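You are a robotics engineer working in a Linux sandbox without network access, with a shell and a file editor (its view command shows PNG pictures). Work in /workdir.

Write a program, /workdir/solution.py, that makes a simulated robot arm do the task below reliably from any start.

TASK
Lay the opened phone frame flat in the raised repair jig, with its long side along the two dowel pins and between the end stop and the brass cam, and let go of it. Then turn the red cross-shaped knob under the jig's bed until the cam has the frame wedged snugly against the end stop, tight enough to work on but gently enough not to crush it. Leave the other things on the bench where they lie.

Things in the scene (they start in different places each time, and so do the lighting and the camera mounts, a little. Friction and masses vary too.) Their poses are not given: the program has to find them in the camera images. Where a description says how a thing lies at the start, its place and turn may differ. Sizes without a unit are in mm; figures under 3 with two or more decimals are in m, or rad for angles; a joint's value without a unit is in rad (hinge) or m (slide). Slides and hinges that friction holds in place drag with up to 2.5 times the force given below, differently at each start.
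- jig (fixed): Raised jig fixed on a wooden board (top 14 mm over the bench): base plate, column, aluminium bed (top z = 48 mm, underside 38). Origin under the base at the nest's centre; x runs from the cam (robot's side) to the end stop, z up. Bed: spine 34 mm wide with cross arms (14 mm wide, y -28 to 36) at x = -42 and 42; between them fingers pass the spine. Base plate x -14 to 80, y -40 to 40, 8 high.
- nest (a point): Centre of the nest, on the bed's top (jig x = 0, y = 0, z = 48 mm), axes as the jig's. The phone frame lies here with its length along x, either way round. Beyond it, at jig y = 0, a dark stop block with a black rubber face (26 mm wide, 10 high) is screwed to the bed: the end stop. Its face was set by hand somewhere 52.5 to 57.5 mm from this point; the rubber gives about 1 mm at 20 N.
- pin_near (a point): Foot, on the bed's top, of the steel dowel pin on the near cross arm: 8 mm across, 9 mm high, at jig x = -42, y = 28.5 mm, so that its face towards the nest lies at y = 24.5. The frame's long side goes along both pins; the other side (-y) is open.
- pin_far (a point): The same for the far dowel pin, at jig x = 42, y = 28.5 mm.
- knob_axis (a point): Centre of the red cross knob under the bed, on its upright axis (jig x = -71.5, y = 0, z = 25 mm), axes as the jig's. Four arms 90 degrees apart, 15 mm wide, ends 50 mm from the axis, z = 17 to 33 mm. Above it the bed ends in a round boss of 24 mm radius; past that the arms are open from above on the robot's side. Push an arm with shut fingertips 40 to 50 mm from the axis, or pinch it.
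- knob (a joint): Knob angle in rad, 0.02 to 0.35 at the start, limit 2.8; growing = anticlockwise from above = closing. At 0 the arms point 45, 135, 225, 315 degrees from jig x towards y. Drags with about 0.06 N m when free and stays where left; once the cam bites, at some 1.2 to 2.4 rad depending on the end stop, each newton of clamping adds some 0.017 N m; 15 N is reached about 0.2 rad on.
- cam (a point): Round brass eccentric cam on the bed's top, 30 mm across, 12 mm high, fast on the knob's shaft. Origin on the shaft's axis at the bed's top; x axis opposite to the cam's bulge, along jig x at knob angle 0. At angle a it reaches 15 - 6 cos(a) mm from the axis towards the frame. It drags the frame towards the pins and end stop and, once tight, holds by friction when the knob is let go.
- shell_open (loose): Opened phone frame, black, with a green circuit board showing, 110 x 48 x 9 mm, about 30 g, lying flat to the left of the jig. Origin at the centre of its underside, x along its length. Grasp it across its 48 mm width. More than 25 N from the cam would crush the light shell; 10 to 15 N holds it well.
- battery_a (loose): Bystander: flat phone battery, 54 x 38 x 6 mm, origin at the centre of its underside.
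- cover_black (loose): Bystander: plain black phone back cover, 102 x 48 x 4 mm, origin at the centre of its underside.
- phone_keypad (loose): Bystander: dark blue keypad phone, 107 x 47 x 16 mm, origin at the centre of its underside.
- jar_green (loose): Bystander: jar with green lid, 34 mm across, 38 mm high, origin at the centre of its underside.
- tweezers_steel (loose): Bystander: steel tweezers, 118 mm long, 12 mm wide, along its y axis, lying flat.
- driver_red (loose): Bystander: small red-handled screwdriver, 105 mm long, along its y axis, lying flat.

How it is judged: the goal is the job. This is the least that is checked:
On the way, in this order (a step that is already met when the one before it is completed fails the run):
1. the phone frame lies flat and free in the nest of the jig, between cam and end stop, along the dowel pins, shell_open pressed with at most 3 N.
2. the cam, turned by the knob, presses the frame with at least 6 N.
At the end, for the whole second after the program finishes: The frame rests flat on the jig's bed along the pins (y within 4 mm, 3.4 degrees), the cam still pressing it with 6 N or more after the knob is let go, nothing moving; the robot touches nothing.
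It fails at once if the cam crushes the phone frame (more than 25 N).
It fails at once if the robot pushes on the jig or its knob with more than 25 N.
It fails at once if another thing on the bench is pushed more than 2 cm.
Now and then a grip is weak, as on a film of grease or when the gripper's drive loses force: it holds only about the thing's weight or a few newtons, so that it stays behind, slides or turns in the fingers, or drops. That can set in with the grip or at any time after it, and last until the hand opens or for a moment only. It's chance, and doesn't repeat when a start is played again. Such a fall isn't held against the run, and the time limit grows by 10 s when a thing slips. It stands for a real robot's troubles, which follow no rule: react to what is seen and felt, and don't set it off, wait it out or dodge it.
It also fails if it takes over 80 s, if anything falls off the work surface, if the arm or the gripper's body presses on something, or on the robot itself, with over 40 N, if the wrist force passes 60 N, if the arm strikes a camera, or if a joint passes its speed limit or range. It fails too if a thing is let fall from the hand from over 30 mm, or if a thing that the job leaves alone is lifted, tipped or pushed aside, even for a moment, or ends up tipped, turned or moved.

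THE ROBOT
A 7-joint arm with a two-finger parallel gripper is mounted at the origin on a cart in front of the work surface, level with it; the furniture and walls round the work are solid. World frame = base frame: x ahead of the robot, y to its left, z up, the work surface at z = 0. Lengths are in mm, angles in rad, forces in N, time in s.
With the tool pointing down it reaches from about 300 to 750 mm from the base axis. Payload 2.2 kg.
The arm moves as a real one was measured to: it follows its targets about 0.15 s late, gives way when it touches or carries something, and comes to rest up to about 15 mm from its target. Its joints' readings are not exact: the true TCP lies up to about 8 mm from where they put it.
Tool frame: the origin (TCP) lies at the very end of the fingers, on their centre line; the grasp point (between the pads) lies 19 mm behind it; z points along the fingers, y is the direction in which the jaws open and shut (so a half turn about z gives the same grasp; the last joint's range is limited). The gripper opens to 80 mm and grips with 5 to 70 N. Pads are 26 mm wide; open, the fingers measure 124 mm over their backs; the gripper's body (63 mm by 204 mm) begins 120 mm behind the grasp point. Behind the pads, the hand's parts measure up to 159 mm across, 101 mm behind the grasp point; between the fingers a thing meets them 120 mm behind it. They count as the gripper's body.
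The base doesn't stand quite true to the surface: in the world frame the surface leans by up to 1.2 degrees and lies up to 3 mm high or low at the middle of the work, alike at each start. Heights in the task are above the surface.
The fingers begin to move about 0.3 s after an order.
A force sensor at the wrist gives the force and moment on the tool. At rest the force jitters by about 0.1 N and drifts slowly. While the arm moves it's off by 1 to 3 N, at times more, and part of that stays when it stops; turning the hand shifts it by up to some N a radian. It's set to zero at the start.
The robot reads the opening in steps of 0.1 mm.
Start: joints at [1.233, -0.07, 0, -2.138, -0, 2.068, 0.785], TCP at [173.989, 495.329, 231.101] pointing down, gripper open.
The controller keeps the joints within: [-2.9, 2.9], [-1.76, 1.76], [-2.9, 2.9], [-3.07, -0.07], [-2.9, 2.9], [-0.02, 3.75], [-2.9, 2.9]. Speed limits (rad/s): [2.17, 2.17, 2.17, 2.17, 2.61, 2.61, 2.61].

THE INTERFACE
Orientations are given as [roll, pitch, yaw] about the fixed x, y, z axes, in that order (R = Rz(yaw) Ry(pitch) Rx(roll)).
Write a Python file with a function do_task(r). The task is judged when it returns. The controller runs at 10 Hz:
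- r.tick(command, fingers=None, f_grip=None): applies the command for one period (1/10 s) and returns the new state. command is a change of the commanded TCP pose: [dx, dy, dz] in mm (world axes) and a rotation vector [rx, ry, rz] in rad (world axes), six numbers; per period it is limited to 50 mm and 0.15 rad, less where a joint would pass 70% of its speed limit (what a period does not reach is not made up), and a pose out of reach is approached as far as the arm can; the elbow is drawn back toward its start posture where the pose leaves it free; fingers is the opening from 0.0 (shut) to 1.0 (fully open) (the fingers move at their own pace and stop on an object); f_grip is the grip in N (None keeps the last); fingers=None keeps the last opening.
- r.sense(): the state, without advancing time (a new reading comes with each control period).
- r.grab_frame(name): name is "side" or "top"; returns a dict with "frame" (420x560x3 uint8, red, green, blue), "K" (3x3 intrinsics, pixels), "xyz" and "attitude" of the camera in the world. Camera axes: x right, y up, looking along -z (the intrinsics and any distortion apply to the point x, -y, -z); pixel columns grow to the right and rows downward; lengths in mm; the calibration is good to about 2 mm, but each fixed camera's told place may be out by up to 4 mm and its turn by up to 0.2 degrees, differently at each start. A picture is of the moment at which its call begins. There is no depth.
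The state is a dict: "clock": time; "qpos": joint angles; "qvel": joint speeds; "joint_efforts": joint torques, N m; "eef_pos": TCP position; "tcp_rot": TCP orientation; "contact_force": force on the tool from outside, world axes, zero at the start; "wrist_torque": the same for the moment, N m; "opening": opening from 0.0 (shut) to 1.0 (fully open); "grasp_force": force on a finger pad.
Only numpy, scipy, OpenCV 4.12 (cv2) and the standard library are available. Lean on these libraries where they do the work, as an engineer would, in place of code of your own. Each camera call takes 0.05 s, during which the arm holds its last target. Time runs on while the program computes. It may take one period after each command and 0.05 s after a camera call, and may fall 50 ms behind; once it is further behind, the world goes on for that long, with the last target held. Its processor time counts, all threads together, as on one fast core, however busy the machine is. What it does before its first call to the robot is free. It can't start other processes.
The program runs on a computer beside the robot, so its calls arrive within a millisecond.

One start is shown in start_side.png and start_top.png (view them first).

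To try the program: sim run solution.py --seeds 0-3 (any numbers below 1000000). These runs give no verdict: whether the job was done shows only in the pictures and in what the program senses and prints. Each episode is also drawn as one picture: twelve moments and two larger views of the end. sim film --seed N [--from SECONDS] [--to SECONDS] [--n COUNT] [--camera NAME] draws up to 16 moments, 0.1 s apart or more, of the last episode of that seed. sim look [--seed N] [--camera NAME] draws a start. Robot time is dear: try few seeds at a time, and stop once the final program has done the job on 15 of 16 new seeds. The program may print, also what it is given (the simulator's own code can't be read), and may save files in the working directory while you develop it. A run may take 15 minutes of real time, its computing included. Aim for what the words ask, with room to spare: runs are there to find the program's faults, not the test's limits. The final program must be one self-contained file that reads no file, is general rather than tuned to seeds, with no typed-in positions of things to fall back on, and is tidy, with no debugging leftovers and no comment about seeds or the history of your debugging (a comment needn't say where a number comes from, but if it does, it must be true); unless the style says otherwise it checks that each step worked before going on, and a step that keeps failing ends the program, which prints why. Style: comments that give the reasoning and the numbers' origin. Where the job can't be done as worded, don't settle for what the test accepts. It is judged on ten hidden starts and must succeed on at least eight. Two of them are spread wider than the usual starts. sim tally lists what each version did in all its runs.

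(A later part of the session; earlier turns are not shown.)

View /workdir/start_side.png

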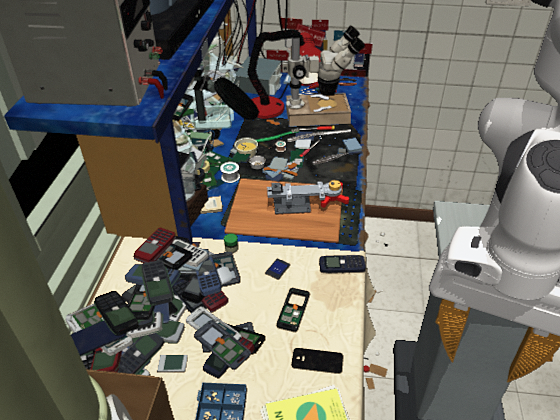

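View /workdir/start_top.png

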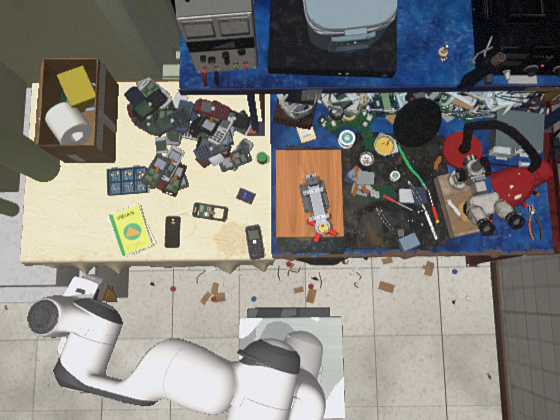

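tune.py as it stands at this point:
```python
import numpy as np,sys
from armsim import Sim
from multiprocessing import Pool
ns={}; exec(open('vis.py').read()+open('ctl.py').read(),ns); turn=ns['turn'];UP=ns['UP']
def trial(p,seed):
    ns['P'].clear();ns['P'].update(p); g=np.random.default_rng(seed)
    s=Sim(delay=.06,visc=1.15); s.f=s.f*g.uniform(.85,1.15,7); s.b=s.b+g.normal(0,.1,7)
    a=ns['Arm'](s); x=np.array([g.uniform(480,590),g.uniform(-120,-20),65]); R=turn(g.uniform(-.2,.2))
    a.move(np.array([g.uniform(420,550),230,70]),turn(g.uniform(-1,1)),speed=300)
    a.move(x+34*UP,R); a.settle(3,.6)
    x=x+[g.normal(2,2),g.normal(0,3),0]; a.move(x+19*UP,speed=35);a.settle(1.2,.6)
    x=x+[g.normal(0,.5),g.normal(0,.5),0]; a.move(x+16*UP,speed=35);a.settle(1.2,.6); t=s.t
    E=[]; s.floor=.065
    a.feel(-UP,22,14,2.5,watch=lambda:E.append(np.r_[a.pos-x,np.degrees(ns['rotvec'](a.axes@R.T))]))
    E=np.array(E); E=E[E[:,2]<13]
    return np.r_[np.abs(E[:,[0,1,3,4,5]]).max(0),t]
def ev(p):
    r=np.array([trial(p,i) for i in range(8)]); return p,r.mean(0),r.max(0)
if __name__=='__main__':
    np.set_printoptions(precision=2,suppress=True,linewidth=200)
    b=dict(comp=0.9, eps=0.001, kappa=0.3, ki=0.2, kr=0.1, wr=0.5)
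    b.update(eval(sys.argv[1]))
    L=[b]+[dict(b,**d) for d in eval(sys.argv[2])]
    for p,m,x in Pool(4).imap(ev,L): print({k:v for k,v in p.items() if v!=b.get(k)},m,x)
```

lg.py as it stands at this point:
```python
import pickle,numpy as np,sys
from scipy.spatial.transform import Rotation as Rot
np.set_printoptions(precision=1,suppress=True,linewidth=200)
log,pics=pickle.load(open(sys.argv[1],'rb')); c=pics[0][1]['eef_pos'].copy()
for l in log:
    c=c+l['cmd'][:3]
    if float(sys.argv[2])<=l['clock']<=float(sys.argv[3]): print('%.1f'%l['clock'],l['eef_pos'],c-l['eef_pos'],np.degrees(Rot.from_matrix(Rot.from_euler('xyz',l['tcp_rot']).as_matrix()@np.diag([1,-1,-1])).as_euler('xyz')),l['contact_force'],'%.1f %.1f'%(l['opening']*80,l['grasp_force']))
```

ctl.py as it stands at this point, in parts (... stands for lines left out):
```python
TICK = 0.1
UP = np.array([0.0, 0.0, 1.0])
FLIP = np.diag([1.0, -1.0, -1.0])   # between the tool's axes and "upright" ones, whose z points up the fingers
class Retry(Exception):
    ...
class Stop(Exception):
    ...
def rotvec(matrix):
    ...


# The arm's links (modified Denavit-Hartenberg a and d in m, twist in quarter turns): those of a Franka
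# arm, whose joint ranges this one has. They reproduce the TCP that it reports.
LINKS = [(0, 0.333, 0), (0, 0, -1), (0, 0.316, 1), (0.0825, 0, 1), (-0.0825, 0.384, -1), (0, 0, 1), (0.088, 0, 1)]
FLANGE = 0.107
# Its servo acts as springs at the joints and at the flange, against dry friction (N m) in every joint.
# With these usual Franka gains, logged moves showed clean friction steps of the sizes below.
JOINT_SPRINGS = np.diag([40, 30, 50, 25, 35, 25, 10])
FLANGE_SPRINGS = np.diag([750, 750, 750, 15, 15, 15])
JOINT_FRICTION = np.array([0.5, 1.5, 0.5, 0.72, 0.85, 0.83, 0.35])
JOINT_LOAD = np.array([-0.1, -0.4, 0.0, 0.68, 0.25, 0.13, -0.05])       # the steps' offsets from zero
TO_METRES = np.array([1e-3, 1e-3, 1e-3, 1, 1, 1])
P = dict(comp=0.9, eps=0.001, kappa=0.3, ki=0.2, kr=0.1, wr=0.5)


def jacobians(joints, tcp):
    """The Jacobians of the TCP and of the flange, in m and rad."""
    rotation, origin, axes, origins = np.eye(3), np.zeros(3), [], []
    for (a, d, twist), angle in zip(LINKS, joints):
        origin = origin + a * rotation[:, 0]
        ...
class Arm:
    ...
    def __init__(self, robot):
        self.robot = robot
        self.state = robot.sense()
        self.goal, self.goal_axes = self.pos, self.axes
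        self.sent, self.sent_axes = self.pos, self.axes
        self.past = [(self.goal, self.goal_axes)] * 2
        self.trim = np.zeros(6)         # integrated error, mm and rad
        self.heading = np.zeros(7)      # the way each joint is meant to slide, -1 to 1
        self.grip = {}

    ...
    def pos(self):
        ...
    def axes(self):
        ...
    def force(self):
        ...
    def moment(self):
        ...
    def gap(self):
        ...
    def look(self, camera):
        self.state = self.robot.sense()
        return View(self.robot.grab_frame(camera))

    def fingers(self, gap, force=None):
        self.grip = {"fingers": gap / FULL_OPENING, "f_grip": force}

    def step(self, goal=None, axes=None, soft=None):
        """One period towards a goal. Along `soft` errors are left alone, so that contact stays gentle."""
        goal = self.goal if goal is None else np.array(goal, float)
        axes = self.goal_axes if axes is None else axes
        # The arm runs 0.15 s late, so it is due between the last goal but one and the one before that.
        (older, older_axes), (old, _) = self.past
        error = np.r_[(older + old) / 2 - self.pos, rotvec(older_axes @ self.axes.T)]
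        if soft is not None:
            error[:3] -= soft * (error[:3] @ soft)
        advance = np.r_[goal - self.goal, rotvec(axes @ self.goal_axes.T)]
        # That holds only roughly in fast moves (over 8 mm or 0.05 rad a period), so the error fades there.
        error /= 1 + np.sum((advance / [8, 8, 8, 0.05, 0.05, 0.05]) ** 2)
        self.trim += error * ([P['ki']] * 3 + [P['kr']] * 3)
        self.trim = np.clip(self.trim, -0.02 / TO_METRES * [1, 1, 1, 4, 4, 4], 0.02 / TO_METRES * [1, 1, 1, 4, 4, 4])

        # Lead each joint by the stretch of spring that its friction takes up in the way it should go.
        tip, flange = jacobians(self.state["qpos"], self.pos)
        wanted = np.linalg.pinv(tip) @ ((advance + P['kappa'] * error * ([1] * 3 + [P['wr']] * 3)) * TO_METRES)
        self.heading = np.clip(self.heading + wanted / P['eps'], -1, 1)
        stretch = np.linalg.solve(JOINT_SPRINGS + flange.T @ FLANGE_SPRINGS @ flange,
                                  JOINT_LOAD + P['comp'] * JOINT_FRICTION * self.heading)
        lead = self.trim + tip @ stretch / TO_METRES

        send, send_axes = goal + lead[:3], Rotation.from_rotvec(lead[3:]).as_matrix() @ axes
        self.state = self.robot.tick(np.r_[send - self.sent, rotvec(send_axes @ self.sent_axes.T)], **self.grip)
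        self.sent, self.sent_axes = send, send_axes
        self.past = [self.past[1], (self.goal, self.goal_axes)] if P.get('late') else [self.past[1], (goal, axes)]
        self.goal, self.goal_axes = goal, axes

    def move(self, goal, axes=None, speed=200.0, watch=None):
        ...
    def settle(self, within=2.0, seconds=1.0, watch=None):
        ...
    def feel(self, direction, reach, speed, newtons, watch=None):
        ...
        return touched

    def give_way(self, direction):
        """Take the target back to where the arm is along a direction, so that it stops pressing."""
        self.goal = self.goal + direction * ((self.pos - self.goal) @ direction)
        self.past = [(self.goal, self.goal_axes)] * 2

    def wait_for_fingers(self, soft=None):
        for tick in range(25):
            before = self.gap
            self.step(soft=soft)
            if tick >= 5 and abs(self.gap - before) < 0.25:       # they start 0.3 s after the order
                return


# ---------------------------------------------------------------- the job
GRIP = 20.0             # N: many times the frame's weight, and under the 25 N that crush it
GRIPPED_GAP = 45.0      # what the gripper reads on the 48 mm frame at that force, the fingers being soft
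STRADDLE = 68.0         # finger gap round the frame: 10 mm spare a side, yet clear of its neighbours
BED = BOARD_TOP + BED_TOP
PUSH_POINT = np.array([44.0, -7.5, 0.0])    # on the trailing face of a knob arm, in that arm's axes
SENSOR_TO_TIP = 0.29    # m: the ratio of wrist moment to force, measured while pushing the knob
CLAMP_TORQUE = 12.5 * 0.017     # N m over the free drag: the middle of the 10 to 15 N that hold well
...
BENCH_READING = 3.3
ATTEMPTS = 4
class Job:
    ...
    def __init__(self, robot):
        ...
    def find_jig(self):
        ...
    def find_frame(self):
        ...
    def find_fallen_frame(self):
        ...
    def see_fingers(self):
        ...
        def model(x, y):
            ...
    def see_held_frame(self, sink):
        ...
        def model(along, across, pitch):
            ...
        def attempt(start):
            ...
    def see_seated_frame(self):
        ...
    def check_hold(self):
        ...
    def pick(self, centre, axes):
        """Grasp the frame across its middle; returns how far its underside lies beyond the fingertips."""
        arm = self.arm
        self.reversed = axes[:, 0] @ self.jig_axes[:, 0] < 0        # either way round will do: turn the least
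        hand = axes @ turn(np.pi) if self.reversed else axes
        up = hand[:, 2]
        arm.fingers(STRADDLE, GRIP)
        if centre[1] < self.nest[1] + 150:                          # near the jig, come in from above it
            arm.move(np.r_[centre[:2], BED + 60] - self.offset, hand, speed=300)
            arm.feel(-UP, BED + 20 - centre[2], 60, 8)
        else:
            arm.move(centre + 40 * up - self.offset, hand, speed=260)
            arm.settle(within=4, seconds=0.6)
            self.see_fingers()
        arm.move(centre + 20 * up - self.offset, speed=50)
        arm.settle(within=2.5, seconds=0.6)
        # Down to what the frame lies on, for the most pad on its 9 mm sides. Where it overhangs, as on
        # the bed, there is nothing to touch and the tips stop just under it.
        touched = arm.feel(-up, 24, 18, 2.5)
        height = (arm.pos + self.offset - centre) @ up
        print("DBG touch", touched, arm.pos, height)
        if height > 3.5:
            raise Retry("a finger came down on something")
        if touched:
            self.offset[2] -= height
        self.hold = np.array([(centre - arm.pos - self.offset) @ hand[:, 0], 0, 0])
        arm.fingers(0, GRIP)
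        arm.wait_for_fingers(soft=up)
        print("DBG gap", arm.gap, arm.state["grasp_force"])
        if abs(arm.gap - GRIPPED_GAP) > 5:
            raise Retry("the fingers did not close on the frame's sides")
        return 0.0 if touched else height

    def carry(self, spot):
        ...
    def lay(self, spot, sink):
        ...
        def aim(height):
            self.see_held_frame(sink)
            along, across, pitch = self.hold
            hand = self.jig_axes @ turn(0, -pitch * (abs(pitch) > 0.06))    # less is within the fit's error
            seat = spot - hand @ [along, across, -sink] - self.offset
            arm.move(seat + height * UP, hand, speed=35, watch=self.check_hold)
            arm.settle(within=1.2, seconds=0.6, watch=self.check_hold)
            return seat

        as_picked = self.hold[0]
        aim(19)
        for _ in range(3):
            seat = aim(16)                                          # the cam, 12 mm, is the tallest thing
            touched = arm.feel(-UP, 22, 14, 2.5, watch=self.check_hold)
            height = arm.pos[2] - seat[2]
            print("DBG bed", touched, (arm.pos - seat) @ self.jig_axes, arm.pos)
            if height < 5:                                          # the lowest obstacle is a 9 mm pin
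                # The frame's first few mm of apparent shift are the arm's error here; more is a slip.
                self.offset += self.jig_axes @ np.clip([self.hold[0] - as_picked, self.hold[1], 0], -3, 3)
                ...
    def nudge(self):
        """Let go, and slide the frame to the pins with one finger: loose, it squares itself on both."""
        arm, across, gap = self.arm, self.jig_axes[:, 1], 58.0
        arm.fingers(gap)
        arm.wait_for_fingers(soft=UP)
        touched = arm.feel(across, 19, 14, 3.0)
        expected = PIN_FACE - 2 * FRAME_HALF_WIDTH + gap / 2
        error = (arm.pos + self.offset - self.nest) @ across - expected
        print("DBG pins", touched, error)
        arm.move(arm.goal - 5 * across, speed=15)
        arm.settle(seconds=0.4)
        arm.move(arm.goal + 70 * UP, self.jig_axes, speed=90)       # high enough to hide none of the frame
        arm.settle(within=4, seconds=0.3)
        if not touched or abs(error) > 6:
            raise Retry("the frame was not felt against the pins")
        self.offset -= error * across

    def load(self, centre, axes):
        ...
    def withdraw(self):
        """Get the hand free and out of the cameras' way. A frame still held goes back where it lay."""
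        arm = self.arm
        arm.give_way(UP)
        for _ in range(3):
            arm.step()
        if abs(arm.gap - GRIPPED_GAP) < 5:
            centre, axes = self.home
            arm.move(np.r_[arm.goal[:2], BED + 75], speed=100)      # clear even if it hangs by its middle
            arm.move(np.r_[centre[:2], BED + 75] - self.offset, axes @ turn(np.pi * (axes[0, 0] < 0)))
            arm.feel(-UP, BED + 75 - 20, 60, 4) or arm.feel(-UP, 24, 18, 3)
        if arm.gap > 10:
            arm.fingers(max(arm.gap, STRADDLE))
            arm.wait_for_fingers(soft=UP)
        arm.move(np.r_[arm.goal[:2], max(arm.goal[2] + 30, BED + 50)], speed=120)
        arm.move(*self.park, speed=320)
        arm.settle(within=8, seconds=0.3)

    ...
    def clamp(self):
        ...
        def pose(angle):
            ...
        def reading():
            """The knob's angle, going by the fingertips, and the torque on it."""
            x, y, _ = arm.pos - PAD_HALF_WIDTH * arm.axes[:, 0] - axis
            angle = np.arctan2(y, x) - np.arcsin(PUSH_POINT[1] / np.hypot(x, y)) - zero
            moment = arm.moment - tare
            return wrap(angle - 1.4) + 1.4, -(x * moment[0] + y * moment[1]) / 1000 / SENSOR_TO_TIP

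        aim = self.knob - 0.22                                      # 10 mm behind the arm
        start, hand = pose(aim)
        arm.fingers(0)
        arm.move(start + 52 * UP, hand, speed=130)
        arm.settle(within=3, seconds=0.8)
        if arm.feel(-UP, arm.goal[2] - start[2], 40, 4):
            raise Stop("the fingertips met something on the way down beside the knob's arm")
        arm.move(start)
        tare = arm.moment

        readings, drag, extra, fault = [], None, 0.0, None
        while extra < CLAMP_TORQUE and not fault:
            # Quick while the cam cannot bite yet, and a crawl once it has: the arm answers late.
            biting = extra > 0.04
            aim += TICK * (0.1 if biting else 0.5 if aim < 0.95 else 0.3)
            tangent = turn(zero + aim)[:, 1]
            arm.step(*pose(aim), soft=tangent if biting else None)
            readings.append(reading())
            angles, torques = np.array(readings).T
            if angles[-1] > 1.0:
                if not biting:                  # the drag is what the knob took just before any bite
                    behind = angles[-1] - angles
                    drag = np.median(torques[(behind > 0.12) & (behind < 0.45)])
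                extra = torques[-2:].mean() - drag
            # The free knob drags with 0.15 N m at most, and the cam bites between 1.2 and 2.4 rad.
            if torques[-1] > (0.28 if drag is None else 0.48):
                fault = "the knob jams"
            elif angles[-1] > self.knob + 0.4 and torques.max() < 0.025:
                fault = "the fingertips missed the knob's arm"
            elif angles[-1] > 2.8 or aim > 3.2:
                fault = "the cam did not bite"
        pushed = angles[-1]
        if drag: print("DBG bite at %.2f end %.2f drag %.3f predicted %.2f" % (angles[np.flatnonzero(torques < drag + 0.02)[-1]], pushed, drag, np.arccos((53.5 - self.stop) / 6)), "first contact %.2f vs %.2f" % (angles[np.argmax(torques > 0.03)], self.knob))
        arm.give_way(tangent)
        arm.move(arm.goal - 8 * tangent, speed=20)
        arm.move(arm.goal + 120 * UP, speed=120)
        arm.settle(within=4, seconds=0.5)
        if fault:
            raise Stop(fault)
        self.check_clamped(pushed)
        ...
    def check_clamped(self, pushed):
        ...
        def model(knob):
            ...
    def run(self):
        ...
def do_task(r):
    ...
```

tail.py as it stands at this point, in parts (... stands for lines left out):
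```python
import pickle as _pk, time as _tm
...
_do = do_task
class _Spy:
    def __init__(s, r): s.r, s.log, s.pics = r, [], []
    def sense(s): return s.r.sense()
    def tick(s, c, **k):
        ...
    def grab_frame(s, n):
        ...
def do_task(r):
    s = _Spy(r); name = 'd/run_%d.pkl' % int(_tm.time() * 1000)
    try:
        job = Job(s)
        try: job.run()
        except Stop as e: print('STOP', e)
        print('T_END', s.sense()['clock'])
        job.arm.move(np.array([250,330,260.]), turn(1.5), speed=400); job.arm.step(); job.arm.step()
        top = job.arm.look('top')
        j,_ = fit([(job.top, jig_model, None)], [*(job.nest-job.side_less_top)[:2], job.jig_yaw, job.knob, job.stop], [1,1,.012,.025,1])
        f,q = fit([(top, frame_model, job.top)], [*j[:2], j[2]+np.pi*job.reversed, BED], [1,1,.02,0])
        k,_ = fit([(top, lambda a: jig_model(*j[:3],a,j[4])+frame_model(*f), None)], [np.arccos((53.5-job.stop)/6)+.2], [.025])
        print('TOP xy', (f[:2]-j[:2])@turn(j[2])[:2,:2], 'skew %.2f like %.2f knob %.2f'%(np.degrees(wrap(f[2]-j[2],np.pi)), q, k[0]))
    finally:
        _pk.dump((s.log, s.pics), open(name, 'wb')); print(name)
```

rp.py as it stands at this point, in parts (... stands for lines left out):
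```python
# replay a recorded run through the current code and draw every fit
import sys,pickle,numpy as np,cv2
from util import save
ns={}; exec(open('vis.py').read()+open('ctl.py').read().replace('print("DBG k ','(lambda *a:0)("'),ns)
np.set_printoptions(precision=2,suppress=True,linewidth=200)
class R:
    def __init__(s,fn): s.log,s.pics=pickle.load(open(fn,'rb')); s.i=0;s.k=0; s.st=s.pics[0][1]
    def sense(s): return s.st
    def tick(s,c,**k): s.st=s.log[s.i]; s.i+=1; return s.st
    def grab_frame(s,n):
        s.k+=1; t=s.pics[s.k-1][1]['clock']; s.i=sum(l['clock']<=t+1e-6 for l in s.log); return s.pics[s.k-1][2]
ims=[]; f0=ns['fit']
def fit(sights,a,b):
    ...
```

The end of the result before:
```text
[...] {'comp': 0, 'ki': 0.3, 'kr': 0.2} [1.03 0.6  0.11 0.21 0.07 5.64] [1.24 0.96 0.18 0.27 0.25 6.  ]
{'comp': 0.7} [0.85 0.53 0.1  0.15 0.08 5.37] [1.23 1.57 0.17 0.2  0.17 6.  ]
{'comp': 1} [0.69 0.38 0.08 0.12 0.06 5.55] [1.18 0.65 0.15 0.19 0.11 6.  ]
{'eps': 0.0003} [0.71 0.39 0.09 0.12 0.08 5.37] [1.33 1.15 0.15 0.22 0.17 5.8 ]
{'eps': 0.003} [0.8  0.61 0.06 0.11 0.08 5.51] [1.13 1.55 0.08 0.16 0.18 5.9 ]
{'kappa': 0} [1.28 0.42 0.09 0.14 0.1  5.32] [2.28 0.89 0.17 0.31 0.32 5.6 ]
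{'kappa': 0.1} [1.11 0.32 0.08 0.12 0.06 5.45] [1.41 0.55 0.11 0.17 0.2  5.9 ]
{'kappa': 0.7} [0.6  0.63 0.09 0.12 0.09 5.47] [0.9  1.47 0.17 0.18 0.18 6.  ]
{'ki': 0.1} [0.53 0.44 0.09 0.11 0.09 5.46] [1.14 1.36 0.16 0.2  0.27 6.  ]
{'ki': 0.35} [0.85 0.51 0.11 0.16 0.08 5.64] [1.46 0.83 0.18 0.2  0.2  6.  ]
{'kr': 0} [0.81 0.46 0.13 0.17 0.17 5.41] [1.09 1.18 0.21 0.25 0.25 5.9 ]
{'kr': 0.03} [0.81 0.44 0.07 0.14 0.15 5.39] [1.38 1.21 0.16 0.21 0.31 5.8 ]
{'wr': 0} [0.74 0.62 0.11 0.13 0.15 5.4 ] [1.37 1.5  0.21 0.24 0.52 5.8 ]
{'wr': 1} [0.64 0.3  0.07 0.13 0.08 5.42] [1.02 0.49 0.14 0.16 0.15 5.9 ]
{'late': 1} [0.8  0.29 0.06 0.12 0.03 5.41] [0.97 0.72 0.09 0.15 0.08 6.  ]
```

```bash
cd /workdir; OPENBLAS_NUM_THREADS=1 python3 tune.py 'dict(comp=.95,eps=.0005,kappa=.5,ki=.1,kr=.1,wr=1)' "[dict(ki=.05),dict(ki=.18),dict(kappa=1),dict(eps=.001),dict(late=1),dict(comp=1.1),dict(comp=.85)]"
python3 - <<'E'
def rep(s,a,b):
    assert s.count(a)==1,(s.count(a),a); return s.replace(a,b)
def between(s,a,b,new):
    i=s.index(a); j=s.index(b,i); return s[:i]+new+s[j:]
s=open('ctl.py').read()
open('ctl_tune.py','w').write(s)
s=rep(s,"P = dict(comp=0.9, eps=0.001, kappa=0.3, ki=0.2, kr=0.1, wr=0.5)\n","TRIM_LIMIT = np.array([20, 20, 20, 0.08, 0.08, 0.08])\n")
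s=between(s,"        self.trim += error","        send, send_axes",'''        self.trim = np.clip(self.trim + 0.1 * error, -TRIM_LIMIT, TRIM_LIMIT)

        # Lead each joint by the stretch of spring that its friction takes up in the way it should go.
        # A wish of half a milliradian settles that way; leading by 95 % keeps the joint from hunting.
        tip, flange = jacobians(self.state["qpos"], self.pos)
        wish = np.linalg.pinv(tip) @ ((advance + 0.5 * error) * TO_METRES)
        self.heading = np.clip(self.heading + wish / 0.0005, -1, 1)
        stretch = np.linalg.solve(JOINT_SPRINGS + flange.T @ FLANGE_SPRINGS @ flange,
                                  JOINT_LOAD + 0.95 * JOINT_FRICTION * self.heading)
        lead = self.trim + tip @ stretch / TO_METRES

''')
s=rep(s,"[self.past[1], (self.goal, self.goal_axes)] if P.get('late') else ","")
s=between(s,"    def wait_for_fingers","# ---------------------------------------------------------------- the job",'''    def wait_for_fingers(self):
        """Stand still, held by the joints' friction, until the fingers have stopped."""
        for tick in range(25):
            before = self.gap
            self.state = self.robot.tick(np.zeros(6), **self.grip)
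            if tick >= 5 and abs(self.gap - before) < 0.25:       # they start 0.3 s after the order
                break
        self.goal = self.pos
        self.past = [(self.goal, self.goal_axes)] * 2


''')
s=s.replace("wait_for_fingers(soft=up)","wait_for_fingers()").replace("wait_for_fingers(soft=UP)","wait_for_fingers()")
s=rep(s,'''        self.past = [(self.goal, self.goal_axes)] * 2

    def wait''','''        self.past = [(self.goal, self.goal_axes)] * 2
        self.step(soft=direction)

    def wait''')
s=rep(s,'''        self.hold = np.array([(centre - arm.pos - self.offset) @ hand[:, 0], 0, 0])
        arm.fingers(0, GRIP)
        arm.wait_for_fingers()
''','''        arm.fingers(0, GRIP)
        arm.wait_for_fingers()
        along, _, height = (arm.pos + self.offset - centre) @ hand
        self.hold = np.array([-along, 0, 0])
''')
s=rep(s,'print("DBG gap", arm.gap,','print("DBG gap", along, height, arm.gap,')
s=rep(s,"return 0.0 if touched else height","return height")
s=rep(s,"self.offset += self.jig_axes @ np.clip([self.hold[0] - as_picked, self.hold[1], 0], -3, 3)","self.offset += self.jig_axes @ np.clip([self.hold[0] - as_picked, self.hold[1], 0], -4, 4)")
open('ctl.py','w').write(s)
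E
cat vis.py ctl.py tail.py > dev.py; sim run dev.py --seeds 2,4
```

```text
{} [0.64 0.39 0.09 0.09 0.05 5.47] [1.29 0.93 0.15 0.21 0.1  6.  ]
{'ki': 0.05} [0.7  0.53 0.07 0.06 0.06 5.46] [1.05 0.82 0.11 0.09 0.09 5.9 ]
{'ki': 0.18} [0.66 0.52 0.09 0.13 0.09 5.5 ] [1.3  1.1  0.16 0.25 0.19 6.  ]
{'kappa': 1} [0.76 0.76 0.08 0.1  0.09 5.5 ] [1.42 1.12 0.13 0.22 0.16 6.  ]
{'eps': 0.001} [0.69 0.38 0.08 0.08 0.08 5.49] [1.33 0.86 0.13 0.21 0.16 6.  ]
{'late': 1} [0.89 1.07 0.07 0.16 0.04 5.47] [1.07 1.41 0.11 0.18 0.06 5.9 ]
{'comp': 1.1} [1.   0.62 0.13 0.13 0.09 5.64] [1.4  1.49 0.22 0.18 0.19 6.  ]
{'comp': 0.85} [0.73 0.41 0.1  0.13 0.06 5.37] [1.39 0.94 0.16 0.23 0.13 5.9 ]
seed 2: ran (34.4 s, 0.55 s of it while the program computed)
  peaks (forces smoothed over 0.04 s; joint_speed as a share of its limit): {'wrist_N': 9.28, 'joint_speed': 0.7}
  printed:
    DBG jig [560.03 -34.58  -0.16   0.02  55.66] [559.26 -42.47  -0.16   0.07  56.36] 0.8872445225715637 0.7934176921844482
    DBG frame [521.92 241.81   0.  ] [0.39 3.97 0.  ] 0.9537609815597534 0.9375810623168945
    DBG hand [-0.59  6.32] 0.850530743598938 0.8805723190307617 [-0.39  8.3  -3.3 ]
    DBG touch True [522.63 232.46   3.89] 0.593774020708722
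    DBG gap 0.03053110875696247 0.3331284632485593 45.227329192546584 20.235351376177277
    DBG held [ 1.19  5.85 -0.03] 0.8070173859596252
    DBG held [ 0.51  7.04 -0.03] 0.82280033826828
    DBG bed False [ 0.15 -0.45 -6.24] [555.07 -53.13  59.99]
    DBG pins True -1.3227617032794114
    DBG seated -2.2 0.2 -1.4 roll 0.03 0.86 range -7.5 1.0
    DBG bite at 1.89 end 2.17 drag 0.143 predicted 2.00 first contact 0.07 vs 0.04
    DBG seated 0.8 0.0 -1.5 roll 0.02 0.86 range -7.5 1.0
    DBG knob seen 2.06
    Clamped with about 15 N, the knob at 2.17 rad.
    T_END 31.0583
    TOP xy [ 0.6  -0.66] skew -1.14 like 0.91 knob 2.08
    d/run_1799217528879.pkl
seed 4: ran (33.22 s, 0.57 s of it while the program computed)
  peaks (forces smoothed over 0.04 s; joint_speed as a share of its limit): {'wrist_N': 8.38, 'joint_speed': 0.7}
  printed:
    DBG jig [553.52 -98.64  -0.17   0.09  55.42] [ 546.4  -100.33   -0.17    0.07   56.53] 0.9287471771240234 0.8811064958572388
    DBG frame [463.98 252.84   1.17] [ 4.86 -1.45  0.  ] 0.9709838628768921 0.9549083113670349
    DBG hand [-6.19  2.84] 0.9072834849357605 0.942790150642395 [-3.76  2.11 -3.3 ]
    DBG touch True [468.04 250.27   3.83] 0.5317155343398081
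    DBG gap -0.49514321488089785 0.1327342192381371 45.227329192546584 20.248231967301535
    DBG held [ 4.83  4.73 -0.02] 0.8787021636962891
    DBG held [ 4.27  4.46 -0.02] 0.8356850743293762
    DBG bed True [-0.14 -0.65 -1.41] [ 548.28 -107.96   64.55]
    DBG pins True -0.8451891997587708
    DBG seated -4.2 1.0 -1.4 roll 0.08 0.84 range -7.5 1.0
    DBG bite at 1.96 end 2.14 drag 0.057 predicted 2.00 first contact 0.05 vs 0.08
    DBG seated 0.7 1.2 -1.8 roll 0.05 0.86 range -7.5 1.0
    DBG knob seen 2.03
    Clamped with about 14 N, the knob at 2.14 rad.
    T_END 29.9833
    TOP xy [0.77 0.49] skew -0.29 like 0.95 knob 2.02
    d/run_1799217529077.pkl
seed 2 drawn, picture: /workdir/pics/film_22_2.png
seed 4 drawn, picture: /workdir/pics/film_22_4.png
2 run
```

```bash
cd /workdir; python3 lg.py d/run_1799217528879.pkl 10 15.5; cat > kn.py <<'E'
import sys,pickle,numpy as np,cv2
im=np.full((330*((len(sys.argv)+1)//3),1800,3),255,np.uint8)
for n,fn in enumerate(sys.argv[1:]):
    r=np.array(pickle.load(open(fn,'rb'))[2]); ox,oy=n%3*600+40,n//3*330+300
    for t in (0,.1,.2,.3,.4): cv2.line(im,(ox,oy-int(t*700)),(ox+540,oy-int(t*700)),(200,200,200))
    for a in (0,1,2): cv2.line(im,(ox+a*200,oy),(ox+a*200,oy-280),(200,200,200))
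    P=np.c_[ox+r[:,0]*200,oy-r[:,1]*700].astype(np.int32); cv2.polylines(im,[P],False,(0,0,200))
    for p in P: cv2.circle(im,tuple(map(int,p)),2,(200,0,0),-1)
cv2.imwrite('z.png',im)
E
python3 lg.py d/run_1799217528879.pkl 25 29
```

```text
10.0 [555.3 -51.7  84.7] [-5.5 -3.7  3.9] [-0.  -0.1 -9.3] [-2.4 -0.9  0. ] 46.3 5.6
10.1 [555.2 -52.3  84.6] [ 5.8 -1.4 -3.5] [-0.  -0.  -9.3] [-2.1 -1.1 -0.4] 46.3 5.6
10.2 [554.7 -52.6  84.2] [ 6.5 -0.7 -4.2] [ 0.   0.  -9.4] [-2.3 -1.1 -0.3] 46.3 5.6
10.3 [554.5 -53.1  83.4] [ 6.7 -0.9 -4. ] [ 0.1  0.  -9.5] [-2.  -1.2 -0.4] 46.3 5.6
10.4 [554.5 -53.3  82.5] [ 6.8 -4.4 -3. ] [ 0.2  0.  -9.6] [-2.3 -1.2 -0.2] 46.3 5.6
10.5 [554.6 -53.3  81.9] [ 7.7 -4.4 -2.2] [ 0.1  0.  -9.5] [-2.1 -1.  -0.3] 46.3 5.6
10.6 [554.7 -53.2  81.7] [ 7.5 -4.3 -1.3] [-0.   0.  -9.4] [-2.1 -1.1 -0.4] 46.3 5.6
10.7 [554.7 -52.8  81.7] [ 7.8 -1.4 -3.6] [-0.1  0.  -9.3] [-1.8 -0.6 -0.2] 46.3 5.6
10.8 [554.8 -52.   81.5] [ 6.8  0.5 -5.1] [-0.   0.  -9.3] [-2.1 -0.9 -0.1] 46.3 5.6
10.9 [555.  -51.4  80.5] [ 6.6 -0.6 -5.4] [ 0.   0.  -9.3] [-2.1 -1.2  0.2] 46.3 5.6
11.0 [554.9 -51.7  78.7] [ 6.6 -1.  -5. ] [ 0.1  0.  -9.4] [-2.  -1.2  0. ] 46.3 5.6
11.1 [554.8 -52.6  76.9] [ 6.2 -5.  -4.5] [ 0.1  0.1 -9.5] [-2.8 -0.8 -0. ] 46.3 5.6
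11.2 [554.8 -53.4  75.4] [ 6.  -4.8 -4.5] [ 0.1  0.  -9.5] [-2.  -1.3  0.1] 46.3 5.6
11.3 [554.8 -53.8  74.2] [ 6.1 -3.8 -4.6] [ 0.   0.  -9.5] [-2.3 -1.1  0.1] 46.3 5.6
11.4 [554.7 -53.9  72.9] [ 6.3 -2.9 -4.7] [-0.1  0.  -9.4] [-2.  -1.3  0.2] 46.3 5.6
11.5 [554.8 -53.1  71.5] [ 6.9  1.9 -4.8] [-0.1  0.  -9.3] [-2.2 -1.  -0.2] 46.3 5.6
11.6 [554.9 -51.8  70. ] [ 6.7  0.4 -4.8] [-0.1  0.  -9.2] [-2.3 -0.7 -0.5] 46.3 5.6
11.7 [555.  -51.1  68.6] [ 6.6 -1.  -4.7] [ 0.   0.  -9.2] [-2.1 -0.6 -0.1] 46.3 5.6
11.8 [555.  -51.8  67.2] [ 6.5 -1.2 -4.7] [ 0.1  0.  -9.3] [-1.9 -1.2  0.4] 46.3 5.6
11.9 [554.9 -53.   65.8] [ 6.4 -2.3 -4.7] [ 0.1  0.  -9.4] [-1.9 -0.9  0.1] 46.3 5.6
12.0 [554.9 -53.7  64.6] [ 6.  -4.4 -4.9] [ 0.1  0.  -9.5] [-2.3 -0.8  0.9] 46.3 5.6
12.1 [555.1 -53.8  63.8] [ 5.9 -3.5 -5.5] [ 0.1 -0.  -9.5] [-2.1 -0.5  0.6] 46.3 5.6
12.2 [555.2 -53.7  62.9] [ 5.9 -2.9 -5.9] [-0.  -0.  -9.4] [-1.7 -1.4  0.8] 46.3 5.6
12.3 [555.1 -53.6  61.5] [ 6.2  0.1 -6. ] [-0.1 -0.1 -9.4] [-1.9 -1.6  0.8] 46.3 5.6
12.4 [555.1 -53.1  60. ] [ 2.5  2.6 -0.6] [-0.1 -0.  -9.4] [-1.8 -1.4  0.9] 46.3 5.6
12.5 [555.  -52.1  59.6] [ 2.6  1.5 -0.2] [-0.   0.  -9.3] [-1.9 -1.9  0.5] 46.3 5.6
12.6 [555.  -51.4  59.6] [ 2.5  0.9 -0.2] [ 0.   0.  -9.2] [-2.2 -1.6  0.4] 46.3 5.6
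12.7 [555.  -51.4  59.6] [ 2.5  0.9 -0.2] [ 0.1  0.  -9.3] [-2.1 -1.5  0.7] 46.3 5.6
12.8 [555.  -51.3  59.5] [ 2.5  0.8 -0.2] [ 0.1  0.  -9.3] [-2.1 -1.   0.3] 52.4 0.0
12.9 [555.  -51.   59.5] [ 2.5  0.5 -0.2] [ 0.1  0.  -9.2] [-2.2 -1.   0. ] 57.3 0.0
13.0 [555.1 -50.9  59.5] [ 2.5  0.3 -0.2] [ 0.1  0.  -9.2] [-2.1 -1.   0. ] 57.9 0.0
13.1 [555.1 -50.8  59.5] [ 2.5  0.3 -0.2] [ 0.1  0.  -9.2] [-2.  -1.2  0.2] 57.9 0.0
13.2 [555.1 -50.8  59.5] [ 3.7 -1.6 -2.3] [ 0.2  0.  -9.2] [-2.1 -1.4  0. ] 57.9 0.0
13.3 [555.1 -50.   59.5] [ 5.4 -1.2 -2.3] [ 0.2  0.  -9.3] [-2.1 -0.9  0.1] 57.9 0.0
13.4 [555.2 -48.5  59.5] [ 7.1 -1.5 -2.3] [ 0.1  0.  -9.3] [-2.3 -1.2 -0.2] 57.9 0.0
13.5 [555.4 -46.9  59.5] [ 7.7 -1.7 -2.3] [ 0.   0.  -9.3] [-2.1 -0.9  0.2] 57.9 0.0
13.6 [555.8 -45.7  59.7] [ 7.1 -1.5 -2.4] [ 0.  -0.  -9.3] [-2.4 -1.7 -0. ] 58.1 0.1
13.7 [556.2 -44.6  59.9] [ 6.  -1.  -2.5] [ 0.  -0.  -9.4] [-2.3 -1.4 -0.1] 58.1 0.1
13.8 [556.5 -43.4  59.9] [ 4.6 -0.7 -2.3] [ 0.  -0.  -9.4] [-2.5 -1.8  0.3] 58.1 0.4
13.9 [556.5 -43.1  59.8] [ 3.   0.5 -2. ] [-0.1 -0.  -9.4] [-2.8 -2.3  0.4] 58.1 0.6
14.0 [556.5 -42.6  59.8] [ 2.5  3.2 -1.9] [-0.1 -0.  -9.4] [-3.5 -3.2  0.6] 58.1 0.9
14.1 [556.5 -42.2  59.8] [ 3.1  7.4 -1.9] [-0.1 -0.  -9.5] [-2.8 -4.4  0.6] 58.1 1.6
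14.2 [556.5 -42.1  59.8] [ 2.2  1.6 -2. ] [-0.1 -0.  -9.6] [-3.1 -5.3  0.4] 58.1 2.2
14.3 [556.4 -42.8  59.8] [ 3.   1.1 -2.2] [-0.1 -0.  -9.6] [-2.1 -1.4 -0.1] 58.1 0.2
14.4 [556.4 -43.   59.8] [ 3.4 -1.  -2.6] [-0.1 -0.  -9.6] [-2.  -1.1 -0. ] 58.1 0.0
14.5 [556.3 -43.8  59.7] [ 3.6 -2.7 -2.1] [-0.  -0.  -9.6] [-2.2 -0.9 -0.3] 57.9 0.0
14.6 [556.1 -45.9  59.7] [ 4.3 -1.6 -1.3] [-0.  -0.  -9.6] [-2.1 -0.6  0.1] 57.9 0.0
14.7 [555.8 -48.1  59.6] [ 4.   0.6 -0.3] [-0.   0.  -9.6] [-1.8 -0.8  0.1] 57.9 0.0
14.8 [555.6 -49.   59.5] [3.4 2.6 0.9] [-0.   0.  -9.5] [-2.2 -1.1 -0.1] 57.9 0.0
14.9 [555.7 -48.3  59.5] [2.6 3.1 2. ] [-0.   0.  -9.5] [-2.5 -1.   0.1] 57.9 0.0
15.0 [555.8 -46.9  59.5] [2.3 2.1 2.4] [ 0.   0.  -9.3] [-2.4 -1.1  0.2] 57.9 0.0
15.1 [555.9 -45.8  59.4] [-3.2 -0.   6.8] [ 0.   0.  -9.2] [-2.6 -0.5  0.2] 57.9 0.0
15.2 [556.2 -45.8  60.1] [-3.1 -4.6 14.3] [ 0.  -0.1 -9.2] [-2.1 -0.4 -0.8] 57.9 0.0
15.3 [557.5 -45.8  64.3] [-4.4 -5.2 21.6] [ 0.1 -0.2 -9.2] [-2.9 -1.1 -0.1] 57.9 0.0
15.4 [559.3 -45.9  73.8] [-6.3 -5.1 25.2] [ 0.1 -0.2 -9.2] [-2.  -1.3  0.1] 57.9 0.0
25.1 [445.7 -63.8  39.6] [ 12.  -14.6  -2.2] [  0.1  -0.3 149.9] [-3.5  6.5  0.2] 0.5 2.0
25.2 [446.2 -64.8  39.5] [  6.9 -12.7   2.1] [  0.1  -0.3 151.6] [-2.9  7.2  0.4] 0.5 2.2
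25.3 [446.2 -65.3  39.5] [  6.3 -11.8   4.2] [  0.1  -0.3 152.8] [-3.1  6.7 -0. ] 0.5 2.1
25.4 [446.2 -65.3  39.5] [  6.7 -11.6   4.3] [  0.1  -0.3 153.7] [-3.9  6.5  0.3] 0.5 2.2
25.5 [446.2 -65.3  39.5] [  7.1 -11.7   4.3] [  0.1  -0.3 154.4] [-4.   6.3  0.4] 0.5 2.3
25.6 [446.2 -65.5  39.5] [  7.5 -11.9   4.3] [  0.1  -0.3 154.9] [-3.9  6.1  0.8] 0.5 2.3
25.7 [446.1 -65.6  39.5] [  7.8 -12.1   4.4] [  0.1  -0.3 155.4] [-3.8  6.4  1. ] 0.5 2.3
25.8 [446.1 -65.7  39.5] [  8.1 -12.5   4.4] [  0.1  -0.3 155.9] [-3.5  6.3  0.7] 0.5 2.3
25.9 [446.1 -66.   39.5] [  8.4 -13.    4.4] [  0.   -0.3 156.4] [-3.4  6.6  0.4] 0.5 2.1
26.0 [446.  -66.3  39.5] [  8.8 -13.1   4.5] [  0.   -0.3 156.9] [-3.5  6.8  0.5] 0.5 2.1
26.1 [446.  -66.6  39.5] [  9.2 -13.2   4.5] [  0.   -0.3 157.4] [-3.8  7.3  0.6] 0.5 2.1
26.2 [446.  -66.8  39.5] [  9.5 -13.3   4.5] [  0.   -0.3 157.9] [-3.6  7.1  0. ] 0.5 2.1
26.3 [445.9 -67.1  39.5] [  9.9 -13.3   4.6] [  0.   -0.3 158.4] [-3.8  6.5  0.4] 0.5 2.0
26.4 [445.8 -67.6  39.5] [ 10.3 -13.1   4.6] [  0.   -0.3 158.9] [-3.6  6.8 -0.1] 0.5 2.0
26.5 [445.8 -68.   39.6] [ 10.8 -12.8   4.6] [  0.   -0.3 159.4] [-3.6  6.5  0.2] 0.5 2.0
26.6 [445.8 -68.1  39.6] [ 11.1 -12.9   4.6] [  0.   -0.3 159.9] [-3.8  6.6 -0. ] 0.5 2.0
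26.7 [445.9 -68.3  39.6] [ 11.4 -13.1   4.6] [  0.   -0.3 160.4] [-3.8  6.9  0.1] 0.5 2.0
26.8 [445.9 -68.5  39.7] [ 11.7 -13.3   4.6] [  0.   -0.3 161. ] [-3.9  6.6 -0. ] 0.5 2.1
26.9 [445.9 -68.7  39.7] [ 12.  -13.4   4.6] [  0.   -0.3 161.5] [-4.4  6.6 -0.2] 0.5 2.1
27.0 [446.  -69.   39.7] [ 12.4 -13.4   4.6] [  0.   -0.3 162.1] [-4.6  6.6 -0.5] 0.5 2.1
27.1 [446.1 -69.3  39.8] [ 12.6 -13.5   4.5] [  0.   -0.3 162.6] [-4.2  7.2 -0.4] 0.5 2.1
27.2 [446.2 -69.6  39.9] [ 12.9 -13.5   4.4] [  0.   -0.2 163.2] [-4.2  6.8 -0.5] 0.5 2.1
27.3 [446.2 -69.9  40. ] [ 13.2 -13.5   4.4] [ -0.   -0.2 163.7] [-4.5  7.1 -0.7] 0.5 2.1
27.4 [446.3 -70.3  40.1] [ 13.5 -13.5   4.1] [ -0.   -0.2 164.3] [-4.6  7.  -0.9] 0.5 2.1
27.5 [446.4 -70.7  40.2] [ 14.5 -13.5   2.7] [ -0.   -0.2 164.8] [-4.8  6.5 -1.1] 0.5 2.1
27.6 [446.5 -71.   40.2] [ 16.2 -13.8  -0.2] [ -0.   -0.2 165.4] [-4.8  6.3 -1. ] 0.5 2.2
27.7 [446.6 -71.2  40.3] [ 17.6 -14.   -2.6] [ -0.   -0.2 165.9] [-5.1  6.4 -0.8] 0.5 2.2
27.8 [447.  -71.5  39.8] [ 17.6 -14.1  -2.1] [ -0.   -0.2 166.5] [-5.5  7.2  0.3] 0.5 2.5
27.9 [447.7 -71.9  39.2] [ 17.  -14.1  -1. ] [ -0.   -0.3 167.1] [-6.6  6.8  1.4] 0.5 2.9
28.0 [448.2 -72.4  39.3] [ 13.8 -13.5   5. ] [ -0.   -0.2 167.6] [-6.2  7.1  1.2] 0.5 3.0
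28.1 [448.2 -72.7  39.3] [ 14.1 -13.5   5. ] [ -0.   -0.2 168.2] [-6.4  6.8  1.1] 0.5 2.9
28.2 [448.3 -72.9  39.4] [ 14.4 -13.7   5. ] [ -0.   -0.2 168.8] [-6.6  6.9  0.8] 0.5 2.9
28.3 [448.3 -73.1  39.4] [ 14.7 -13.9   5. ] [ -0.   -0.2 169.4] [-6.1  7.1  1. ] 0.5 2.9
28.4 [448.4 -73.4  39.5] [ 15.  -14.2   5. ] [ -0.   -0.2 169.9] [-6.4  7.3  1.1] 0.5 2.9
28.5 [448.6 -73.7  39.6] [ 15.2 -14.5   4.9] [ -0.   -0.2 170.5] [-5.8  7.3  0.4] 0.5 2.7
28.6 [448.8 -74.2  39.8] [ 15.4 -14.6   4.8] [ -0.   -0.1 171.1] [-5.9  7.4  0. ] 0.5 2.6
28.7 [449.1 -75.1  40. ] [ 17.2 -14.5   2.5] [  0.   -0.1 171.6] [-5.6  6.5 -0.4] 0.5 2.6
28.8 [449.5 -76.1  40.4] [ 21.  -13.7  -2.2] [  0.   -0.  172.2] [-6.1  6.9 -1. ] 0.5 2.6
28.9 [450.5 -76.6  40.2] [ 21.4 -10.8  -2. ] [  0.   -0.  172.7] [-7.7  6.8  0.6] 0.5 3.3
29.0 [452.  -77.2  39.3] [20.7 -8.5 -1.1] [  0.   -0.1 173.3] [-9.6  6.3  3. ] 0.5 4.5
```

```bash
cd /workdir; python3 - <<'E'
def rep(s,a,b):
    assert s.count(a)==1,(s.count(a),a); return s.replace(a,b)
def between(s,a,b,new):
    i=s.index(a); j=s.index(b,i); return s[:i]+new+s[j:]
s=open('ctl.py').read()
s=rep(s,"np.array([0.5, 1.5, 0.5, 0.72","np.array([0.3, 1.5, 0.3, 0.72")
s=rep(s,"logged moves showed clean friction steps of the sizes below.","logged moves showed friction steps of the sizes below\n# (those of joints 1 and 3 were blurred, and are set low enough not to hunt).")
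s=rep(s,"axes=None, soft=None):","axes=None, soft=None, correct=True):")
s=rep(s,'''"""One period towards a goal. Along `soft` errors are left alone, so that contact stays gentle."""''','''"""One period towards a goal.

        Errors are left alone along `soft`, or altogether without `correct`, so that contact stays gentle.
        """''')
s=rep(s,"error = np.r_[(older + old) / 2 - self.pos, rotvec(older_axes @ self.axes.T)]","error = correct * np.r_[(older + old) / 2 - self.pos, rotvec(older_axes @ self.axes.T)]")
s=between(s,"            # Quick while the cam","            readings.append",'''            biting = extra > 0.04
            if biting:
                # A straight crawl: the arm answers late, and steering against the tips' friction would
                # store up a jerk. The cam needs only some 0.2 rad more, so the tangent is near enough.
                aim += 7 * TICK / PUSH_POINT[0]
                arm.step(arm.goal + 7 * TICK * tangent, correct=False)
            else:
                aim += TICK * (0.5 if aim < 0.95 else 0.3)          # rad/s; quick while the cam cannot bite
                arm.step(*pose(aim))
''')
s=rep(s,'''            if angles[-1] > 1.0:
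''','''            tangent = turn(zero + angles[-1])[:, 1]
            if angles[-1] > 1.0:
''')
s=rep(s,"or aim > 3.2","or aim > 3.5")
s=rep(s,"        pushed = angles[-1]\n","        pushed = angles[-1]\n        self.DBG = readings\n")
open('ctl.py','w').write(s)
t=open('tail.py').read()
t=t.replace("(s.log, s.pics)","(s.log, s.pics, getattr(job,'DBG',[]))")
open('tail.py','w').write(t)
E
sed -i 's/log,pics=pickle.load(open(\([a-z.0-9]*\(\[1\]\)\?\),.rb.))/log,pics=pickle.load(open(\1,"rb"))[:2]/' lg.py pv.py rp.py; sed -i "s/s.log,s.pics=pickle.load(open(fn,'rb'));/s.log,s.pics=pickle.load(open(fn,'rb'))[:2];/" rp.py
cat vis.py ctl.py tail.py > dev.py; sim run dev.py --seeds 5-10 | grep -v 'DBG jig\|DBG frame'; python3 kn.py $(ls d/run_*|tail -6)
```

View /workdir/z.png

```text
seed 5: ran (30.59 s, 0.54 s of it while the program computed)
  peaks (forces smoothed over 0.04 s; joint_speed as a share of its limit): {'wrist_N': 7.95, 'joint_speed': 0.69}
  printed:
    DBG hand [-4.86  1.26] 0.8832884430885315 0.917725682258606 [-4.53 -0.21 -3.3 ]
    DBG touch True [517.28 273.47   4.68] 1.375190810002315
    DBG gap -2.3058899406637403 0.3145636970529919 45.227329192546584 20.316947309765965
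    DBG held [ 3.58 -0.46  0.04] 0.8698286414146423
    DBG held [3.64 0.27 0.02] 0.8957594037055969
    DBG bed True [-0.11 -0.19 -2.46] [509.78 -76.69  64.53]
    DBG pins True -2.250676673569278
    DBG seated -4.5 0.5 0.4 roll -0.04 0.93 range -7.5 -1.4
    DBG bite at 1.42 end 1.60 drag 0.113 predicted 1.58 first contact 0.06 vs 0.03
    DBG seated -2.2 1.1 0.9 roll -0.03 0.88 range -7.5 -1.4
    DBG knob seen 1.57
    Clamped with about 13 N, the knob at 1.60 rad.
    T_END 27.7583
    TOP xy [-2.04  0.86] skew -0.32 like 0.95 knob 1.57
    d/run_1799217730083.pkl
seed 6: ran (42.88 s, 0.98 s of it while the program computed)
  peaks (forces smoothed over 0.04 s; joint_speed as a share of its limit): {'wrist_N': 8.5, 'joint_speed': 0.7}
  printed:
    DBG hand [-2.77  1.53] 0.7435689568519592 0.909584105014801 [-3.23  2.57 -3.3 ]
    DBG touch True [475.13 189.24   2.8 ] -0.49894833567820207
    DBG gap 1.6619528046989387 0.4602717119555866 45.227329192546584 20.165071554947644
    Attempt 1: the frame slipped out of the fingers.
    DBG fallen [475.94 193.07   2.98  -0.09   0.01  -0.05] 0.9650557041168213
    DBG hand [-0.66  0.62] 0.7157579660415649 0.8986027836799622 [-3.89  3.19 -2.8 ]
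    DBG touch True [479.88 189.8    2.33] -0.46654139141371465
    DBG gap 0.2076742235885275 0.5511957950606501 44.371677018633534 20.16615164000541
    DBG held [0.92 1.69 0.02] 0.9141756296157837
    DBG held [1.17 1.74 0.01] 0.9332128763198853
    DBG bed True [-0.09 -0.18 -0.53] [555.46 -83.65  64.36]
    DBG pins True 0.6016543275459183
    DBG seated -2.6 0.6 0.4 roll -0.07 0.83 range -7.5 2.5
    DBG bite at 2.28 end 2.50 drag 0.091 predicted 2.30 first contact 0.14 vs 0.12
    DBG seated 2.6 0.9 0.1 roll -0.03 0.85 range -7.5 2.5
    DBG knob seen 2.45
    Clamped with about 13 N, the knob at 2.50 rad.
    T_END 39.425
    TOP xy [2.66 0.55] skew 0.18 like 0.95 knob 2.45
    d/run_1799217730100.pkl
seed 7: ran (43.57 s, 0.97 s of it while the program computed)
  peaks (forces smoothed over 0.04 s; joint_speed as a share of its limit): {'wrist_N': 7.78, 'joint_speed': 0.71}
  printed:
    DBG hand [-2.35  4.22] 0.8661778569221497 0.9041728377342224 [-3.69  2.63 -3.3 ]
    DBG touch True [531.94 236.97   4.57] 1.2695256859129254
    DBG gap 0.6827846392253181 0.2811236271260782 45.227329192546584 20.0564690673491
    Attempt 1: the frame slipped out of the fingers.
    DBG fallen [530.42 241.74   4.78   0.47   0.01   0.  ] 0.9569597244262695
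    DBG hand [ 0.27 -1.2 ] 0.8620510101318359 0.9011335968971252 [-3.42  1.43 -4.57]
    DBG touch True [534.   240.56   3.53] -1.0368260237360145
    DBG gap -1.6836376411203806 0.5614556193501539 44.493913043478265 20.3158339073525
    DBG held [ 4.   -0.29  0.03] 0.9165594577789307
    DBG held [ 3.79 -0.01 -0.01] 0.8719039559364319
    DBG bed False [ 0.15 -0.04 -6.49] [494.02 -54.56  59.61]
    DBG pins True -1.1662060313321971
    DBG seated -4.9 -0.0 -0.6 roll 0.05 0.88 range -7.3 -0.4
    DBG bite at 1.66 end 1.92 drag 0.137 predicted 1.76 first contact 0.28 vs 0.28
    DBG seated -0.4 0.9 -2.0 roll 0.02 0.88 range -7.3 -0.4
    DBG knob seen 1.76
    Clamped with about 13 N, the knob at 1.92 rad.
    T_END 40.8333
    TOP xy [-0.91  0.7 ] skew -0.14 like 0.96 knob 1.78
    d/run_1799217730092.pkl
seed 8: ran (34.48 s, 0.92 s of it while the program computed)
  peaks (forces smoothed over 0.04 s; joint_speed as a share of its limit): {'wrist_N': 8.29, 'joint_speed': 0.7}
  printed:
    DBG hand [-5.75 -2.36] 0.9165946841239929 0.9148887395858765 [-5.87 -7.26 -3.3 ]
    DBG touch True [416.82 274.74   3.71] 0.4075327183177557
    DBG gap -0.6339912541307687 0.31240631025188437 45.227329192546584 20.173498783260584
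    DBG held [ 0.85 -1.76  0.06] 0.8715283274650574
    DBG held [ 0.94 -1.07  0.07] 0.8048135638237
    DBG bed True [ 0.43 -0.47 -1.16] [489.13 -80.24  64.79]
    DBG pins True -0.648061969259575
    DBG seated -2.2 -1.0 -1.6 roll -0.05 0.76 range -7.4 2.3
    DBG bite at 2.12 end 2.30 drag 0.101 predicted 2.25 first contact 0.19 vs 0.14
    DBG seated 2.5 0.1 0.8 roll -0.01 0.83 range -7.4 2.3
    DBG knob seen 2.31
    Clamped with about 13 N, the knob at 2.30 rad.
    T_END 31.025
    TOP xy [2.38 0.71] skew -0.32 like 0.95 knob 2.31
    d/run_1799217730209.pkl
seed 9: ran (32.26 s, 0.51 s of it while the program computed)
  peaks (forces smoothed over 0.04 s; joint_speed as a share of its limit): {'wrist_N': 8.01, 'joint_speed': 0.7}
  printed:
    DBG hand [-0.15  5.88] 0.9028475880622864 0.9271337389945984 [-2.81  7.85 -3.3 ]
    DBG touch True [516.46 248.75   4.43] 1.1269644276551771
    DBG gap -1.420951357370495 0.20109718176781044 45.227329192546584 20.200817270670086
    DBG held [4.75 5.74 0.02] 0.9042246341705322
    DBG held [4.7  5.13 0.02] 0.8873856663703918
    DBG bed True [-0.04  0.55 -0.76] [571.08 -29.88  65.87]
    DBG pins True 0.0965103049920426
    DBG seated -4.6 0.8 0.4 roll -0.04 0.85 range -7.2 -0.6
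    DBG bite at 2.03 end 2.17 drag 0.099 predicted 1.73 first contact 0.33 vs 0.31
    DBG seated 1.0 0.9 0.2 roll -0.03 0.86 range -7.2 -0.6
    DBG knob seen 2.10
    Clamped with about 13 N, the knob at 2.17 rad.
    T_END 28.9583
    TOP xy [0.74 0.83] skew -0.45 like 0.95 knob 2.10
    d/run_1799217836386.pkl
seed 10: ran (30.05 s, 0.5 s of it while the program computed)
  peaks (forces smoothed over 0.04 s; joint_speed as a share of its limit): {'wrist_N': 9.07, 'joint_speed': 0.7}
  printed:
    DBG hand [-5.34  5.89] 0.954460084438324 0.973094642162323 [-5.91  6.07 -3.3 ]
    DBG touch True [503.04 226.59   3.47] 0.1734379881081192
    DBG gap 0.7524466000153521 0.35027589956180055 45.227329192546584 20.31468802888412
    DBG held [0.49 2.67 0.01] 0.9170389771461487
    DBG held [0.56 2.65 0.  ] 0.8937168717384338
    DBG bed True [-0.   -0.24 -1.15] [518.42 -54.94  64.68]
    DBG pins True -0.8341770983599428
    DBG seated -4.0 -0.0 -0.3 roll -0.05 0.94 range -7.3 0.7
    DBG bite at 1.80 end 1.93 drag 0.163 predicted 1.94 first contact 0.31 vs 0.29
    DBG seated -0.1 0.4 -0.1 roll -0.04 0.87 range -7.3 0.7
    DBG knob seen 1.95
    Clamped with about 13 N, the knob at 1.93 rad.
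    T_END 27.225
    TOP xy [0.26 1.06] skew -0.62 like 0.92 knob 1.90
    d/run_1799217866700.pkl
seed 5 drawn, picture: /workdir/pics/film_28_5.png
seed 6 drawn, picture: /workdir/pics/film_28_6.png
seed 7 drawn, picture: /workdir/pics/film_28_7.png
seed 8 drawn, picture: /workdir/pics/film_28_8.png
seed 9 drawn, picture: /workdir/pics/film_28_9.png
seed 10 drawn, picture: /workdir/pics/film_28_10.png
6 run
```

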